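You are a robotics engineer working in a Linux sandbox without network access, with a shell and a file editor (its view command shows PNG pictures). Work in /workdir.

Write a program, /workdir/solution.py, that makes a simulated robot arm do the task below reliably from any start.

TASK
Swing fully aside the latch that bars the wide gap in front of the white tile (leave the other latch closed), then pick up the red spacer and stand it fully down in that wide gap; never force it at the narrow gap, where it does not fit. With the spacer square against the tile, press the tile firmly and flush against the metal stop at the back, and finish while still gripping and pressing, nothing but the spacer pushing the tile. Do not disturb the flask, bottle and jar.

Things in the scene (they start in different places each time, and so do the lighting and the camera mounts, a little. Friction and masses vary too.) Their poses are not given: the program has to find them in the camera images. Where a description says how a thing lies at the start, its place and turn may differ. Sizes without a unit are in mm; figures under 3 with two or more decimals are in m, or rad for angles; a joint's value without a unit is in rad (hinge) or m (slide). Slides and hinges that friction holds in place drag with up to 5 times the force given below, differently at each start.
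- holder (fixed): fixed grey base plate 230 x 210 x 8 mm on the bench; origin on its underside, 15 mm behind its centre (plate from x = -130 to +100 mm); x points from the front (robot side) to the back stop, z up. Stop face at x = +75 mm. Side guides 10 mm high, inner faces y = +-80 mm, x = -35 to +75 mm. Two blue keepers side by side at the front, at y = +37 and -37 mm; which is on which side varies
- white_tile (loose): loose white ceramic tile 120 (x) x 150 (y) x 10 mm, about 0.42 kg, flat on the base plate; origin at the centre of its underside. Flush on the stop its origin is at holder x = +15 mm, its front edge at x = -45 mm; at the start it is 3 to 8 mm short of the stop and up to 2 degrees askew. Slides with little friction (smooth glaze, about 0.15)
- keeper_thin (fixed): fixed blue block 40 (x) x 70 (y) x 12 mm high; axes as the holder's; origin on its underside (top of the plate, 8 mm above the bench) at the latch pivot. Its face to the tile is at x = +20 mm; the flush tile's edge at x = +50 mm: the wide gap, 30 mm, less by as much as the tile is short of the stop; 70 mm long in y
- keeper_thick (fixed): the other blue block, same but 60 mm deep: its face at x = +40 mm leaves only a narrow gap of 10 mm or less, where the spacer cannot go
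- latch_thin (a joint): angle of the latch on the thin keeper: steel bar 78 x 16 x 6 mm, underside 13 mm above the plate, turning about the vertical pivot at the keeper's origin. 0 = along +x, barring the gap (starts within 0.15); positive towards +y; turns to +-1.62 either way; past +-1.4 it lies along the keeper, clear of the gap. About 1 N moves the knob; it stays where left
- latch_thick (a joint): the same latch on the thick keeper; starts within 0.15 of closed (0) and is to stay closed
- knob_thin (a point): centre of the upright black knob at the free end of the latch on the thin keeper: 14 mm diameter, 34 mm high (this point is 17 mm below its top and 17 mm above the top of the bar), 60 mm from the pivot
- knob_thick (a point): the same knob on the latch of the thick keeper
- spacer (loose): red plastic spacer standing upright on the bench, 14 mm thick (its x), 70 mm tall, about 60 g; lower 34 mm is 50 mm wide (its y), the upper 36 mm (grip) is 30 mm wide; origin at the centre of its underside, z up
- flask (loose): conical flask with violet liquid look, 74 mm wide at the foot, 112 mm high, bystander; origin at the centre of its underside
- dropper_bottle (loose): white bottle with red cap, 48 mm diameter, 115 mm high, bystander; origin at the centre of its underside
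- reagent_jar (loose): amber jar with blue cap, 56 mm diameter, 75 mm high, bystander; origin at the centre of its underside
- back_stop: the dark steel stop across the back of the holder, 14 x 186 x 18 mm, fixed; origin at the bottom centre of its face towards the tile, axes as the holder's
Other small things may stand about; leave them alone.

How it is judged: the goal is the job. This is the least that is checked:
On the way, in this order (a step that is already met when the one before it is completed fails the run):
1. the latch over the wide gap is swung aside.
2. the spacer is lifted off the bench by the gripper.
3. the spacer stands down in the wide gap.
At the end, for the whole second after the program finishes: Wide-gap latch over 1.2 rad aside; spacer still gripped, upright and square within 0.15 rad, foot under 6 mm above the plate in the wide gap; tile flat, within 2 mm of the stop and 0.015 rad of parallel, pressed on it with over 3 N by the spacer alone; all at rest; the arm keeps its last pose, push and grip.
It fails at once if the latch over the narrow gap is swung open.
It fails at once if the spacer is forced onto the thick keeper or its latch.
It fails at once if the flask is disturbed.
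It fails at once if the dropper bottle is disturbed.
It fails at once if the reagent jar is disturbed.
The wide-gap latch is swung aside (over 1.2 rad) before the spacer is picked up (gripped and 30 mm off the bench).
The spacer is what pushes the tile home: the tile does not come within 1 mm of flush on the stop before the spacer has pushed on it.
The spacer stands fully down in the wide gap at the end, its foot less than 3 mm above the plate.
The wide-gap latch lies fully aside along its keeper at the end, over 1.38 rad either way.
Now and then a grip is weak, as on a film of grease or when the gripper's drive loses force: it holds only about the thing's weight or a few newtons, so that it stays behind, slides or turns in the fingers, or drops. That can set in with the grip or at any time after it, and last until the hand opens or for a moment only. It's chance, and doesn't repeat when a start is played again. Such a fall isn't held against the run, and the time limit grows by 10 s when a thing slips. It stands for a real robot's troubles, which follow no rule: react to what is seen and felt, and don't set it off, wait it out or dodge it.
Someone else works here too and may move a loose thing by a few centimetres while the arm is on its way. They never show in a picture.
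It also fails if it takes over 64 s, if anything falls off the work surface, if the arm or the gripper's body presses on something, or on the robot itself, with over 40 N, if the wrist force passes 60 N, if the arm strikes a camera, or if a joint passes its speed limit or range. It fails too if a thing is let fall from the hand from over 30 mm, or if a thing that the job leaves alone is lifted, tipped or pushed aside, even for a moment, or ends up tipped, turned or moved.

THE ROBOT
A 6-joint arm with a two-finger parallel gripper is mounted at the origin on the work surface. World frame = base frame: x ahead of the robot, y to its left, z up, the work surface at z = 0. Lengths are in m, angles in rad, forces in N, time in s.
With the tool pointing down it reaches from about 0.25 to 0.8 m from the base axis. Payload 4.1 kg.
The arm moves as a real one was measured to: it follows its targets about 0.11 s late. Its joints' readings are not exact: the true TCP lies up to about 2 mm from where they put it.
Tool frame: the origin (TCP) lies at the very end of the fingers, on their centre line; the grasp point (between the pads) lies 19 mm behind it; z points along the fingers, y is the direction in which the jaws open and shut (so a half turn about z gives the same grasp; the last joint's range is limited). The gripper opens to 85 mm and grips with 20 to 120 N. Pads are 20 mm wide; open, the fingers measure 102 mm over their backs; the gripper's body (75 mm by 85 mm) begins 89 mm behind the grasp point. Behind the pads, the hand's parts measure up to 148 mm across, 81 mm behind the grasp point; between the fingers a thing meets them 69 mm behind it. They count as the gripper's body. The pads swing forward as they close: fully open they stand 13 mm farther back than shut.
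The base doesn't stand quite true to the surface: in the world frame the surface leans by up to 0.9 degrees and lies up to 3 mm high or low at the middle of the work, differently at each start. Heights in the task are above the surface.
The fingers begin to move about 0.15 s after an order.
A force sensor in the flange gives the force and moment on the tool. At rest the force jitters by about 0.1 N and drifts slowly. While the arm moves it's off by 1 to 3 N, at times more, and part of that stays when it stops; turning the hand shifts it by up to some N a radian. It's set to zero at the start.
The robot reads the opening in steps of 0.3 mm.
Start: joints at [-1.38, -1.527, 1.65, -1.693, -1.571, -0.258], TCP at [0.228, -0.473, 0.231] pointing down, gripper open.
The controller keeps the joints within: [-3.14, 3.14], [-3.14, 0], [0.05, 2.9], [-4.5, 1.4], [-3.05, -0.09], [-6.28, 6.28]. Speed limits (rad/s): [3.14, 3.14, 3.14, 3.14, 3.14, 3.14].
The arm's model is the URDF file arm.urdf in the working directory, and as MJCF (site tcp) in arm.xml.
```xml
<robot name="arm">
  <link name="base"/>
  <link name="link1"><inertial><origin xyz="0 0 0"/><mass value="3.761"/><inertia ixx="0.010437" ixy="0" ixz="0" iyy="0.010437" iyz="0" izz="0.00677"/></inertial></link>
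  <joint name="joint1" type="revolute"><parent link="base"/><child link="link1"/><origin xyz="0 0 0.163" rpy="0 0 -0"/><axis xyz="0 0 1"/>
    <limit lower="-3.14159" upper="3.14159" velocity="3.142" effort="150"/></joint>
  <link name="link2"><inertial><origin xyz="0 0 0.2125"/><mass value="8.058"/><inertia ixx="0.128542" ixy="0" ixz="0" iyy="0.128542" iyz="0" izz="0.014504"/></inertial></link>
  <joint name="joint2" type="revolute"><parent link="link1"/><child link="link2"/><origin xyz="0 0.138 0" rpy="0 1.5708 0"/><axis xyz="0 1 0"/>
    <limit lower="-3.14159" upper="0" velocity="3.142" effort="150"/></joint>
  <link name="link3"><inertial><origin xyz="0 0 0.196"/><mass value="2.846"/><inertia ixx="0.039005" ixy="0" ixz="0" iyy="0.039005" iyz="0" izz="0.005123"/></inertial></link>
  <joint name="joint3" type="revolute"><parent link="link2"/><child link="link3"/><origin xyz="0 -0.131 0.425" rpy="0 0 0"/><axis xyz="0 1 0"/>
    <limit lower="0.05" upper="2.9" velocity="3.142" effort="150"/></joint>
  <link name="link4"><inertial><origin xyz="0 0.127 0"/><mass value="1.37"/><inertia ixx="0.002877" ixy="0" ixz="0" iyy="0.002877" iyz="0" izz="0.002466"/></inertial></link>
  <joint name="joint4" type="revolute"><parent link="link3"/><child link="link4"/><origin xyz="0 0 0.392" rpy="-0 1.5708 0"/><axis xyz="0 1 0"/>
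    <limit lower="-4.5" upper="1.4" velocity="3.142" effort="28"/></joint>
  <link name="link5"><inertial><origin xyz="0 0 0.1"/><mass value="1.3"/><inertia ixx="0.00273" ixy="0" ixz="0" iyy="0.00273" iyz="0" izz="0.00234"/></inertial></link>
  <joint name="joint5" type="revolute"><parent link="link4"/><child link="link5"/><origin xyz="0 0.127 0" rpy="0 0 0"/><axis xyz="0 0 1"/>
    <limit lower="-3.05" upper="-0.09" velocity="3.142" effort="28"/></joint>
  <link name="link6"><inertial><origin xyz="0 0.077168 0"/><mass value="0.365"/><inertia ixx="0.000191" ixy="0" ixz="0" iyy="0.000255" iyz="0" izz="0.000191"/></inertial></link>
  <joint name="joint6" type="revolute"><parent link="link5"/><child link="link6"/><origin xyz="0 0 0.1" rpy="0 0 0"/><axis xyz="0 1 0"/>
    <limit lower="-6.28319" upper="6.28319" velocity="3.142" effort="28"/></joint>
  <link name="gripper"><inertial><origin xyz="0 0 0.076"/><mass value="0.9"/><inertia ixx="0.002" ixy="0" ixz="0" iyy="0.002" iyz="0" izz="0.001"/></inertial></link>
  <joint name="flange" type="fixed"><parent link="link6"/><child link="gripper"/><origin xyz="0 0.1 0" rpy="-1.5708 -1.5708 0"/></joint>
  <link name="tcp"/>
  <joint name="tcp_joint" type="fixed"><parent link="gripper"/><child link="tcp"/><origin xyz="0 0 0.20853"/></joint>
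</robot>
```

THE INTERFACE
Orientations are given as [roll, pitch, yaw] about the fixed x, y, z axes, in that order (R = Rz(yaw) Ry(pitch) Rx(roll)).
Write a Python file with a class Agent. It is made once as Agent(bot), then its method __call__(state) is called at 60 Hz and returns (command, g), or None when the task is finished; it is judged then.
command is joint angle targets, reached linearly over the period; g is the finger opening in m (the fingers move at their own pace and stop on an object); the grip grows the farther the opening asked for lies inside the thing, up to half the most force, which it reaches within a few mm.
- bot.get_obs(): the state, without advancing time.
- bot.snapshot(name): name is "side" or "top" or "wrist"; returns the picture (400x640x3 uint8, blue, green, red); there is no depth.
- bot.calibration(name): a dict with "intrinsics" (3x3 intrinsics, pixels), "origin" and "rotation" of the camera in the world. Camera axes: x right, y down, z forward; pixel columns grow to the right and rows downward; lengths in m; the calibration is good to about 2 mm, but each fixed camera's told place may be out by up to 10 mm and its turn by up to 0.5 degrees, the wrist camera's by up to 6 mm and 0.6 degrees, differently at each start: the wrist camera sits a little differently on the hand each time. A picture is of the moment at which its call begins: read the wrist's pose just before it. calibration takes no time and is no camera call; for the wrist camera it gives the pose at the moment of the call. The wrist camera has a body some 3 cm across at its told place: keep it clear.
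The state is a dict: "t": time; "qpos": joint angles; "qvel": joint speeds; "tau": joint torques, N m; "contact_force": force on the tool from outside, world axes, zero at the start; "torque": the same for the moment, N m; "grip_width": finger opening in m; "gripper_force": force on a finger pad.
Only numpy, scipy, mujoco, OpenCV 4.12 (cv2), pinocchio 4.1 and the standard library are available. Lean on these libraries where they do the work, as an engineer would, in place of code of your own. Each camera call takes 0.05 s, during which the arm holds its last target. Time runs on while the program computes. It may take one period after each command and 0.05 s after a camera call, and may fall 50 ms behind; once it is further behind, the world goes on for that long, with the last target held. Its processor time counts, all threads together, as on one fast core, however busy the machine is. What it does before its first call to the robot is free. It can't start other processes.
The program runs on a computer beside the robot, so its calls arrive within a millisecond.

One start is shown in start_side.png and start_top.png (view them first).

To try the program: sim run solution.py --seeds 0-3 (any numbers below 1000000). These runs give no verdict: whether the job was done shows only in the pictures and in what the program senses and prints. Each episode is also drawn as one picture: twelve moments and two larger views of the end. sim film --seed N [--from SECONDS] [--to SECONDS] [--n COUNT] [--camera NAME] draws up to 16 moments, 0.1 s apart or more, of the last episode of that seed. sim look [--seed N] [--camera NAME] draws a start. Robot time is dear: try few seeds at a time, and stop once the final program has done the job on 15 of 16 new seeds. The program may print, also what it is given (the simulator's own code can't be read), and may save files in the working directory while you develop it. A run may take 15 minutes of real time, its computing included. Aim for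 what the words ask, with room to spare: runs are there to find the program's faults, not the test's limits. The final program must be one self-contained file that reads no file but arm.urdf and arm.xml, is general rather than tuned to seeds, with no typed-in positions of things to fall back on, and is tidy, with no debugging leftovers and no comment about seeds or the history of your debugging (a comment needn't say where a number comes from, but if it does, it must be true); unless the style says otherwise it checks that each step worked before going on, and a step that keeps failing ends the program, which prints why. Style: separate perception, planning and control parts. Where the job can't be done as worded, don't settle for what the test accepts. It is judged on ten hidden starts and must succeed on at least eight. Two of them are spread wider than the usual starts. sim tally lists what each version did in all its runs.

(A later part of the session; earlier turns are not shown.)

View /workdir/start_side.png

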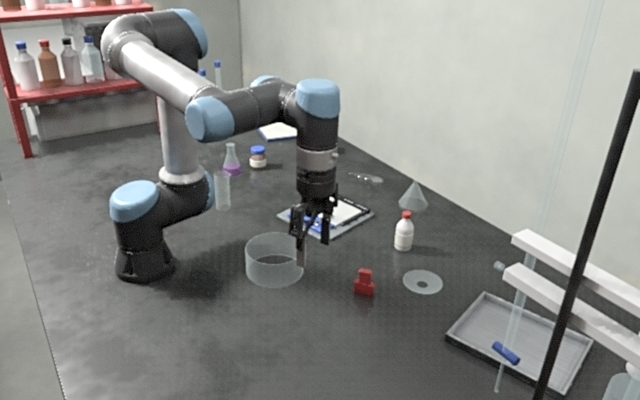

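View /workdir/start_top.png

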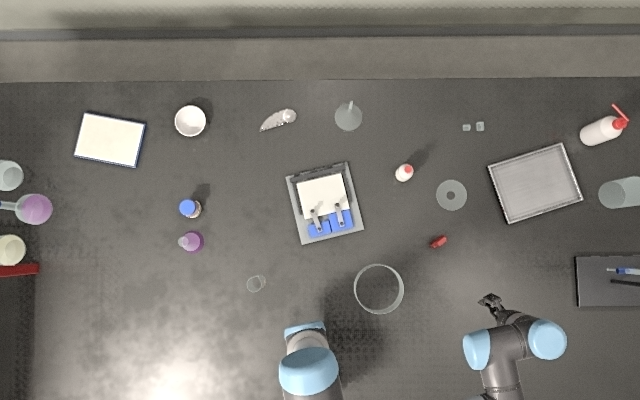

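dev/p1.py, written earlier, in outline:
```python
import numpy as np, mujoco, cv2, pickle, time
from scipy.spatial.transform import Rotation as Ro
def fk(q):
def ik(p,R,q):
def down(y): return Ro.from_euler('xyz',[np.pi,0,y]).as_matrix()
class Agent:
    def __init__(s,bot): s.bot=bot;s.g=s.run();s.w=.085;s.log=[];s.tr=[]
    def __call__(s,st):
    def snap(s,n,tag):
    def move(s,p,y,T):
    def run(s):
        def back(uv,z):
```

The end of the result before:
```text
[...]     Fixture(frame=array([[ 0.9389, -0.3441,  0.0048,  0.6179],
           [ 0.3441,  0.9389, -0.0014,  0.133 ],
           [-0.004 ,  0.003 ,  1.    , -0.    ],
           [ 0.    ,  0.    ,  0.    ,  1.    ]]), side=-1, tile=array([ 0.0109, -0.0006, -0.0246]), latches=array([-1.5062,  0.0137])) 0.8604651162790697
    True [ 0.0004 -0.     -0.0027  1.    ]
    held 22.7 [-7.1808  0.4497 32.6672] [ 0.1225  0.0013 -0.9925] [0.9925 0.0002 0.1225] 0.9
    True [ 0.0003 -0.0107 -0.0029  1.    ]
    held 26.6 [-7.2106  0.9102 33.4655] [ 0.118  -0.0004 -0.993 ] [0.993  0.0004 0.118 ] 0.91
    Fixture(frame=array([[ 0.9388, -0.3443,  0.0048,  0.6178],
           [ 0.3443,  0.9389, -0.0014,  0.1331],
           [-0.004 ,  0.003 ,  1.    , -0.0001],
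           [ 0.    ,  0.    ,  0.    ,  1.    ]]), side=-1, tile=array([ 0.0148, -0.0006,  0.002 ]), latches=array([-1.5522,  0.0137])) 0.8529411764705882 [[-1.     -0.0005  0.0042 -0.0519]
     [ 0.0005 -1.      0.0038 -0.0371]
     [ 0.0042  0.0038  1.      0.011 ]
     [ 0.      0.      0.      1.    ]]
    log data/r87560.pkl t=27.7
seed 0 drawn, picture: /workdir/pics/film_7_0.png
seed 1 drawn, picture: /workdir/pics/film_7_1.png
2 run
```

```bash
cd /workdir; cat > dev/show.py <<'E'
import pickle,sys,cv2,numpy as np
sys.path.insert(0,'dev');from p1 import fk
def load(n): return pickle.load(open(f'data/r{n}.pkl','rb'))
def trace(n,a,b,k):
    L,T,_=load(n)
    for st,r in [x for x in T if a<=x[0]['t']<=b][::k]:
        print('%.2f'%st['t'],np.round(fk(st['qpos'])[0]*1e3,1),np.round(fk(r[0])[0]*1e3,1) if r else '',np.round(st['contact_force'],1),np.round(st['torque'],2),'%.1f %.1f'%(st['grip_width']*1e3,st['gripper_force']))
def sheet(n,idx,crop=(0,400,0,640),z=1,cols=3):
    L=load(n)[0];I=[]
    for i in idx or range(len(L)):
        im=cv2.resize(L[i]['im'][crop[0]:crop[1],crop[2]:crop[3]],None,fx=z,fy=z,interpolation=cv2.INTER_CUBIC);cv2.putText(im,'%d t=%.1f'%(i,L[i]['st']['t']),(5,20),0,.6,(0,255,255),2);I.append(im)
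    while len(I)%cols:I.append(I[0]*0)
    return np.vstack([np.hstack(I[i:i+cols]) for i in range(0,len(I),cols)])
E
python -c "
import sys;sys.path.insert(0,'dev');from show import *
cv2.imwrite('m.png',np.vstack([sheet(n,[7,8,9,10,12],(160,340,280,400),3,5) for n in (54422,87560)]))
trace(54422,14.8,29,8)"
```

View /workdir/m.png

View /workdir/pics/film_7_0.png

```text
14.80 [ 498.3 -370.4   54.4] [ 498.3 -370.3   45.4] [ 2.  -1.1  0.6] [-0.05 -0.07 -0.  ] 50.0 0.0
14.93 [ 498.3 -370.3   44.6] [ 498.3 -370.3   37.8] [ 2.1 -0.9 -0.6] [-0.02 -0.07  0.  ] 50.0 0.0
15.07 [ 498.3 -370.3   37.6] [ 498.3 -370.3   34.2] [ 1.7 -0.8  0.2] [-0.05 -0.06 -0.  ] 50.0 0.0
15.20 [ 498.2 -370.3   34.3] [ 498.3 -370.3   33.7] [ 1.8 -1.4  0.1] [-0.05 -0.06 -0.  ] 50.0 0.0
15.38 [ 498.3 -370.4   33.7] [ 498.3 -370.3   33.7] [ 1.8 -1.3  0. ] [-0.05 -0.06 -0.  ] 50.0 0.0
15.52 [ 498.3 -370.3   33.7] [ 498.3 -370.3   33.7] [ 1.8 -1.5  0.1] [-0.06 -0.06 -0.01] 48.7 0.0
15.65 [ 498.3 -370.3   33.7] [ 498.3 -370.3   33.7] [ 2.2 -1.5  0. ] [-0.06 -0.07 -0.01] 29.1 0.0
15.78 [ 498.4 -370.5   34. ] [ 498.3 -370.3   33.7] [ 3.  -1.6  0.7] [-0.18 -0.2  -0.  ] 11.3 61.2
15.97 [ 498.4 -370.5   34. ] [ 498.3 -370.3   33.7] [ 2.1 -1.1  2.1] [-0.08 -0.11  0.  ] 11.3 61.4
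16.10 [ 498.3 -370.3   34.1] [ 498.3 -370.3   37.4] [ 2.2 -0.7 -1.2] [-0.03 -0.04 -0.01] 11.3 61.2
16.23 [ 498.2 -370.2   38.4] [ 498.3 -370.3   45. ] [ 2.  -0.8 -1.2] [-0.03 -0.06 -0.  ] 11.3 61.2
16.37 [ 498.3 -370.3   45.3] [ 498.3 -370.3   48.6] [ 1.6 -1.9 -0.6] [-0.04 -0.04 -0.  ] 11.3 61.2
16.50 [ 498.3 -370.4   48.4] [ 498.3 -370.3   48.7] [ 2.7 -0.5 -1.2] [-0.03 -0.08 -0.  ] 11.3 61.2
16.68 [ 498.2 -370.3   48.7] [ 498.3 -370.3   50.5] [ 2.3 -0.4 -1.6] [-0.03 -0.07  0.  ] 11.3 61.2
16.82 [ 498.  -370.1   52.8] [ 498.3 -370.3   71.3] [ 2.5 -0.6 -2.3] [-0.04 -0.06 -0.  ] 11.3 61.2
16.95 [ 498.  -370.1   76.2] [ 498.3 -370.3  112.1] [ 2.  -2.2 -2.9] [-0.05 -0.04 -0.01] 11.3 61.2
17.08 [ 498.4 -370.5  116.4] [ 498.3 -370.3  151.4] [ 2.1 -2.2  1.4] [-0.04 -0.04 -0.01] 11.3 61.2
17.22 [ 498.7 -370.8  152.7] [ 498.3 -370.3  169. ] [ 2.3 -1.4 -0. ] [-0.04 -0.06 -0.01] 11.3 61.2
17.35 [ 498.6 -370.6  168.1] [ 498.3 -370.2  170. ] [ 2.2 -1.2 -0.4] [-0.05 -0.06 -0.01] 11.3 61.2
17.48 [ 498.4 -369.9  169.9] [ 498.7 -366.8  170. ] [ 2.  -1.9 -1.7] [-0.11 -0.05 -0.01] 11.3 61.2
17.62 [ 498.8 -365.4  169.8] [ 499.9 -355.8  170. ] [ 2.1 -1.  -1.7] [-0.14 -0.04 -0.  ] 11.3 61.2
17.75 [ 500.1 -353.3  169.8] [ 502.2 -334.7  170. ] [ 1.6 -1.7 -1. ] [-0.14 -0.04  0.  ] 11.3 61.2
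17.88 [ 502.7 -331.   169.9] [ 505.7 -303.1  170. ] [ 3.1 -1.  -1.1] [-0.17 -0.06 -0.01] 11.3 61.1
18.02 [ 506.4 -298.5  169.9] [ 510.2 -262.1  170. ] [ 0.6 -1.3 -1.7] [-0.15 -0.07 -0.  ] 11.3 61.1
18.15 [ 511.1 -256.8  170. ] [ 515.6 -213.9  170. ] [ 0.5 -2.2 -1.8] [-0.14 -0.06 -0.01] 11.3 61.1
18.28 [ 516.6 -208.2  170. ] [ 521.3 -161.5  170. ] [ 3.9 -2.3 -0.9] [-0.11 -0.09 -0.  ] 11.3 61.1
18.42 [ 522.4 -155.9  170. ] [ 527.2 -108.4  170. ] [ 0.9 -1.1  0.8] [-0.09 -0.07 -0.01] 11.3 61.1
18.55 [ 528.2 -103.3  170. ] [532.7 -58.3 170. ] [ 1.  -1.5  0.5] [-0.04 -0.07 -0.  ] 11.3 61.1
18.68 [533.6 -53.9 170. ] [537.6 -14.2 170. ] [ 1.9 -1.1 -1.2] [-0.01 -0.08 -0.01] 11.3 61.0
18.82 [538.2 -10.9 170. ] [541.5  21.1 170. ] [ 2.8  1.4 -0.6] [-0.   -0.09 -0.01] 11.3 61.1
18.95 [541.9  23.3 170. ] [544.2  46.2 170. ] [ 3.7 -0.7 -1.7] [ 0.   -0.11 -0.01] 11.3 61.1
19.08 [544.4  47.2 170. ] [545.9  60.8 170. ] [ 2.6 -1.7 -1.8] [ 0.02 -0.11  0.  ] 11.3 61.1
19.22 [545.8  61.  170. ] [546.5  66.6 170. ] [ 3.2 -1.3  0.4] [ 0.   -0.12  0.  ] 11.3 61.1
19.35 [546.4  66.4 169.9] [546.6  67.4 170. ] [ 3.  -2.8 -1.8] [-0.06 -0.07 -0.01] 11.3 61.1
19.48 [546.7  67.3 169.1] [546.6  67.4 159.2] [ 3.  -2.6 -0.1] [-0.1  -0.09  0.  ] 11.3 61.1
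19.62 [547.   67.3 155. ] [546.6  67.4 129.8] [ 4.  -1.9  0.4] [-0.1 -0.1  0. ] 11.3 61.1
19.75 [546.7  67.4 127.4] [546.6  67.4 110.2] [ 2.4 -2.9 -1.4] [-0.1 -0.1  0. ] 11.3 61.1
19.88 [546.2  67.4 111.1] [546.6  67.4 108.9] [ 2.6 -2.5 -2.3] [-0.1  -0.09  0.  ] 11.3 61.1
20.02 [546.4  67.4 108.9] [546.6  67.4 108.9] [ 3.5 -2.  -0.6] [-0.09 -0.1   0.  ] 11.3 61.1
20.20 [546.5  67.3 108.8] [546.6  67.2 106.1] [ 3.6 -2.3  0.1] [-0.1  -0.09  0.01] 11.3 61.1
20.33 [546.8  66.6 102.9] [546.5  65.6  84.6] [ 3.6 -3.4  0.7] [-0.14 -0.09  0.01] 11.3 61.1
20.47 [546.4  65.3  82.6] [546.4  64.5  70. ] [ 3.3 -2.4 -1.6] [ 0.1  -0.2   0.02] 11.3 61.1
20.60 [546.1  64.8  70.9] [546.4  64.4  69.7] [ 4.3 -2.  -1.8] [ 0.16 -0.19  0.02] 11.3 61.1
20.73 [546.3  64.5  69.7] [546.4  64.4  69.7] [ 3.6 -1.9 -1.4] [ 0.13 -0.19  0.02] 11.3 61.1
20.92 [546.5  64.4  69.2] [546.7  63.9  66.5] [ 3.  -2.2 -1.3] [ 0.16 -0.18  0.02] 11.3 61.1
21.05 [546.5  63.9  66.7] [546.7  63.9  66.1] [ 3.2 -2.5 -1.1] [ 0.11 -0.16  0.01] 11.3 61.1
21.18 [546.7  63.9  65.9] [546.7  63.9  64.3] [ 3.3 -2.2 -0.6] [ 0.11 -0.16  0.01] 11.3 61.1
21.32 [546.7  63.9  64. ] [546.7  63.9  61.4] [ 2.8 -1.5 -1.3] [ 0.13 -0.16  0.01] 11.3 61.1
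21.45 [546.7  64.   61. ] [546.7  63.9  58.1] [ 3.4 -2.  -1.3] [ 0.14 -0.16  0.02] 11.3 61.1
21.58 [546.6  63.9  57.8] [546.7  63.9  55.7] [ 3.4 -2.1 -1.8] [ 0.12 -0.18  0.02] 11.3 61.1
21.72 [546.6  64.   55.5] [546.7  63.9  54.6] [ 3.7 -2.4 -1.4] [ 0.12 -0.16  0.02] 11.3 61.1
21.85 [546.6  64.   54.6] [546.7  63.9  54.6] [ 4.1 -2.1 -0.8] [ 0.13 -0.18  0.02] 11.3 61.1
21.98 [546.6  64.   54.5] [546.7  63.9  54.4] [ 3.6 -2.1 -0.8] [ 0.12 -0.18  0.02] 11.3 61.1
22.12 [546.6  63.9  54.2] [546.7  63.9  53.7] [ 3.9 -2.4 -0.9] [ 0.12 -0.17  0.02] 11.3 61.1
22.25 [546.6  64.   53.6] [546.7  64.   53. ] [ 3.2 -2.3 -1.2] [ 0.13 -0.17  0.02] 11.3 61.1
22.38 [546.6  64.   52.9] [546.7  64.   52.4] [ 3.6 -1.9 -1.1] [ 0.13 -0.18  0.02] 11.3 61.1
22.52 [546.6  64.   52.2] [546.7  64.   51.7] [ 3.6 -1.5 -0.9] [ 0.13 -0.18  0.02] 11.3 61.1
22.65 [546.7  64.   51.6] [546.7  64.   51. ] [ 3.4 -2.6 -1.1] [ 0.12 -0.17  0.02] 11.3 61.1
22.78 [546.6  64.   50.9] [546.7  64.   50.4] [ 3.8 -2.5 -1.6] [ 0.12 -0.18  0.02] 11.3 61.1
22.92 [546.7  64.   50.3] [546.7  64.   49.7] [ 3.6 -2.1 -0.9] [ 0.13 -0.18  0.02] 11.3 61.1
23.05 [546.7  64.   49.6] [546.7  64.   49. ] [ 3.2 -2.8 -0.5] [ 0.1  -0.17  0.01] 11.3 61.1
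23.18 [546.7  64.   48.9] [546.7  64.   48.4] [ 3.  -2.5 -1.3] [ 0.11 -0.17  0.01] 11.3 61.1
23.32 [546.7  64.   48.3] [546.7  64.   47.7] [ 3.4 -2.2 -1. ] [ 0.12 -0.17  0.02] 11.3 61.1
23.45 [546.7  64.   47.7] [546.7  64.   47. ] [ 2.1 -2.7  2.7] [-0.05  0.21  0.01] 11.3 61.5
23.58 [546.8  63.9  47.7] [546.7  64.   47.6] [ 3.1 -2.4  1.3] [0.03 0.06 0.01] 11.3 61.4
23.72 [546.8  63.9  47.7] [546.7  64.   47.6] [ 2.9 -2.5  0.9] [ 0.03 -0.02  0.  ] 11.3 61.3
23.90 [546.8  63.9  47.7] [546.7  64.   48.1] [ 3.2 -2.5  0.6] [ 0.05 -0.04  0.01] 11.3 61.3
24.03 [546.7  64.   48. ] [546.7  64.   48.1] [ 3.4 -2.8 -1.5] [ 0.12 -0.17  0.02] 11.3 61.1
24.17 [546.7  64.   48.1] [546.7  64.   48.1] [ 3.5 -2.5 -1.5] [ 0.11 -0.16  0.01] 11.3 61.1
24.30 [546.7  63.9  48.1] [547.4  63.7  48.1] [ 3.6 -2.7 -1.6] [ 0.11 -0.16  0.01] 11.3 61.1
24.43 [547.4  63.6  48.1] [548.3  63.3  48.1] [ 3.6 -3.1 -0.9] [ 0.1  -0.17  0.01] 11.3 61.1
24.57 [548.4  63.3  48.1] [549.3  62.9  48.1] [ 3.4 -1.9 -0.9] [ 0.13 -0.16  0.01] 11.3 61.1
24.70 [549.3  62.9  48. ] [550.3  62.5  48.1] [ 1.7 -1.7 -1.2] [0.2  0.14 0.  ] 11.3 61.2
24.83 [550.3  62.5  48. ] [551.3  62.1  48.1] [ 2.1 -1.7 -1.2] [0.17 0.12 0.01] 11.3 61.2
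24.97 [551.3  62.1  48.1] [552.3  61.7  48.1] [ 2.  -1.9 -1. ] [ 0.17  0.11 -0.  ] 11.3 61.2
25.10 [552.3  61.7  48.1] [553.3  61.3  48.1] [ 2.2 -2.3 -1.6] [0.17 0.11 0.  ] 11.3 61.2
25.23 [553.2  61.3  48. ] [554.3  60.9  48.2] [ 2.7 -2.8 -1.5] [ 0.18  0.12 -0.  ] 11.3 61.2
25.37 [554.1  60.9  48. ] [555.3  60.5  48.2] [ 1.2 -1.3 -0.9] [ 0.45  0.49 -0.01] 11.3 61.2
25.50 [555.   60.7  47.9] [556.2  60.1  48.2] [ 1.4 -0.9 -1.2] [ 0.56  0.5  -0.01] 11.3 61.1
25.63 [556.   60.3  47.9] [557.2  59.7  48.2] [ 0.5 -0.9 -0.6] [ 0.7   0.78 -0.06] 11.3 61.1
25.77 [556.3  60.2  47.7] [556.3  60.2  47.9] [-1.8 -0.2  2.5] [ 0.81  1.62 -0.18] 11.3 61.4
25.90 [556.   60.3  47.7] [556.4  60.1  47.9] [ 0.3 -0.9  0.8] [ 0.53  0.8  -0.08] 11.3 61.2
26.03 [556.1  60.3  47.7] [556.6  60.   47.9] [-0.6 -0.9  2.2] [ 0.61  1.15 -0.13] 11.3 61.3
26.17 [556.2  60.2  47.7] [556.7  60.   47.9] [-1.5 -0.8  2.5] [ 0.61  1.38 -0.14] 11.3 61.3
26.30 [556.2  60.3  47.7] [556.8  59.9  47.9] [-1.8 -0.8  2.1] [ 0.62  1.57 -0.17] 11.3 61.3
26.43 [556.3  60.2  47.7] [556.9  59.9  48. ] [-2.5 -0.7  2.5] [ 0.67  1.74 -0.19] 11.3 61.3
26.57 [556.3  60.2  47.7] [557.   59.9  48. ] [-3.  -0.7  2.7] [ 0.74  1.87 -0.21] 11.3 61.3
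26.70 [556.3  60.2  47.7] [557.1  59.8  48. ] [-3.2 -0.3  2.4] [ 0.8   1.95 -0.23] 11.3 61.3
26.83 [556.4  60.2  47.7] [557.2  59.8  48.1] [-3.5 -0.3  2.7] [ 0.83  2.06 -0.24] 11.3 61.3
26.97 [556.4  60.2  47.8] [557.2  59.8  48.1] [-3.8 -0.2  2.3] [ 0.9   2.12 -0.26] 11.3 61.3
27.10 [556.4  60.2  47.8] [557.3  59.8  48.1] [-3.8 -0.1  2.2] [ 0.92  2.19 -0.26] 11.3 61.3
27.23 [556.4  60.2  47.7] [557.3  59.7  48.1] [-4.2  0.1  1.9] [ 0.97  2.25 -0.27] 11.3 61.3
27.37 [556.5  60.2  47.7] [557.4  59.7  48.2] [-4.   0.1  1.9] [ 1.01  2.31 -0.28] 11.3 61.2
27.50 [556.5  60.2  47.8] [557.4  59.7  48.2] [-4.1  0.5  2. ] [ 1.06  2.35 -0.29] 11.3 61.2
27.63 [556.5  60.2  47.8] [557.5  59.7  48.2] [-4.4  0.6  2. ] [ 1.08  2.4  -0.3 ] 11.3 61.2
27.82 [556.5  60.2  47.8] [557.5  59.7  48.2] [-4.5  0.5  1.9] [ 1.09  2.45 -0.3 ] 11.3 61.2
27.95 [556.5  60.2  47.8] [557.5  59.7  48.2] [-4.5  0.3  2.1] [ 1.1   2.46 -0.3 ] 11.3 61.2
28.08 [556.5  60.2  47.8] [557.5  59.7  48.2] [-4.3  0.5  1.7] [ 1.11  2.44 -0.31] 11.3 61.2
28.22 [556.6  60.2  47.8] [557.5  59.7  48.2] [-4.8  0.7  1.9] [ 1.11  2.45 -0.31] 11.3 61.2
28.35 [556.6  60.2  47.8] [557.5  59.7  48.2] [-4.8  0.3  1.8] [ 1.11  2.46 -0.31] 11.3 61.2
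28.48 [556.6  60.2  47.8] [557.5  59.7  48.2] [-4.6  0.5  2. ] [ 1.11  2.45 -0.31] 11.3 61.2
28.62 [556.6  60.2  47.8] [557.5  59.7  48.2] [-4.7  0.6  1.8] [ 1.11  2.45 -0.31] 11.3 61.2
28.75 [556.6  60.2  47.8] [557.5  59.7  48.2] [-4.8  0.5  1.6] [ 1.12  2.45 -0.3 ] 11.3 61.2
```

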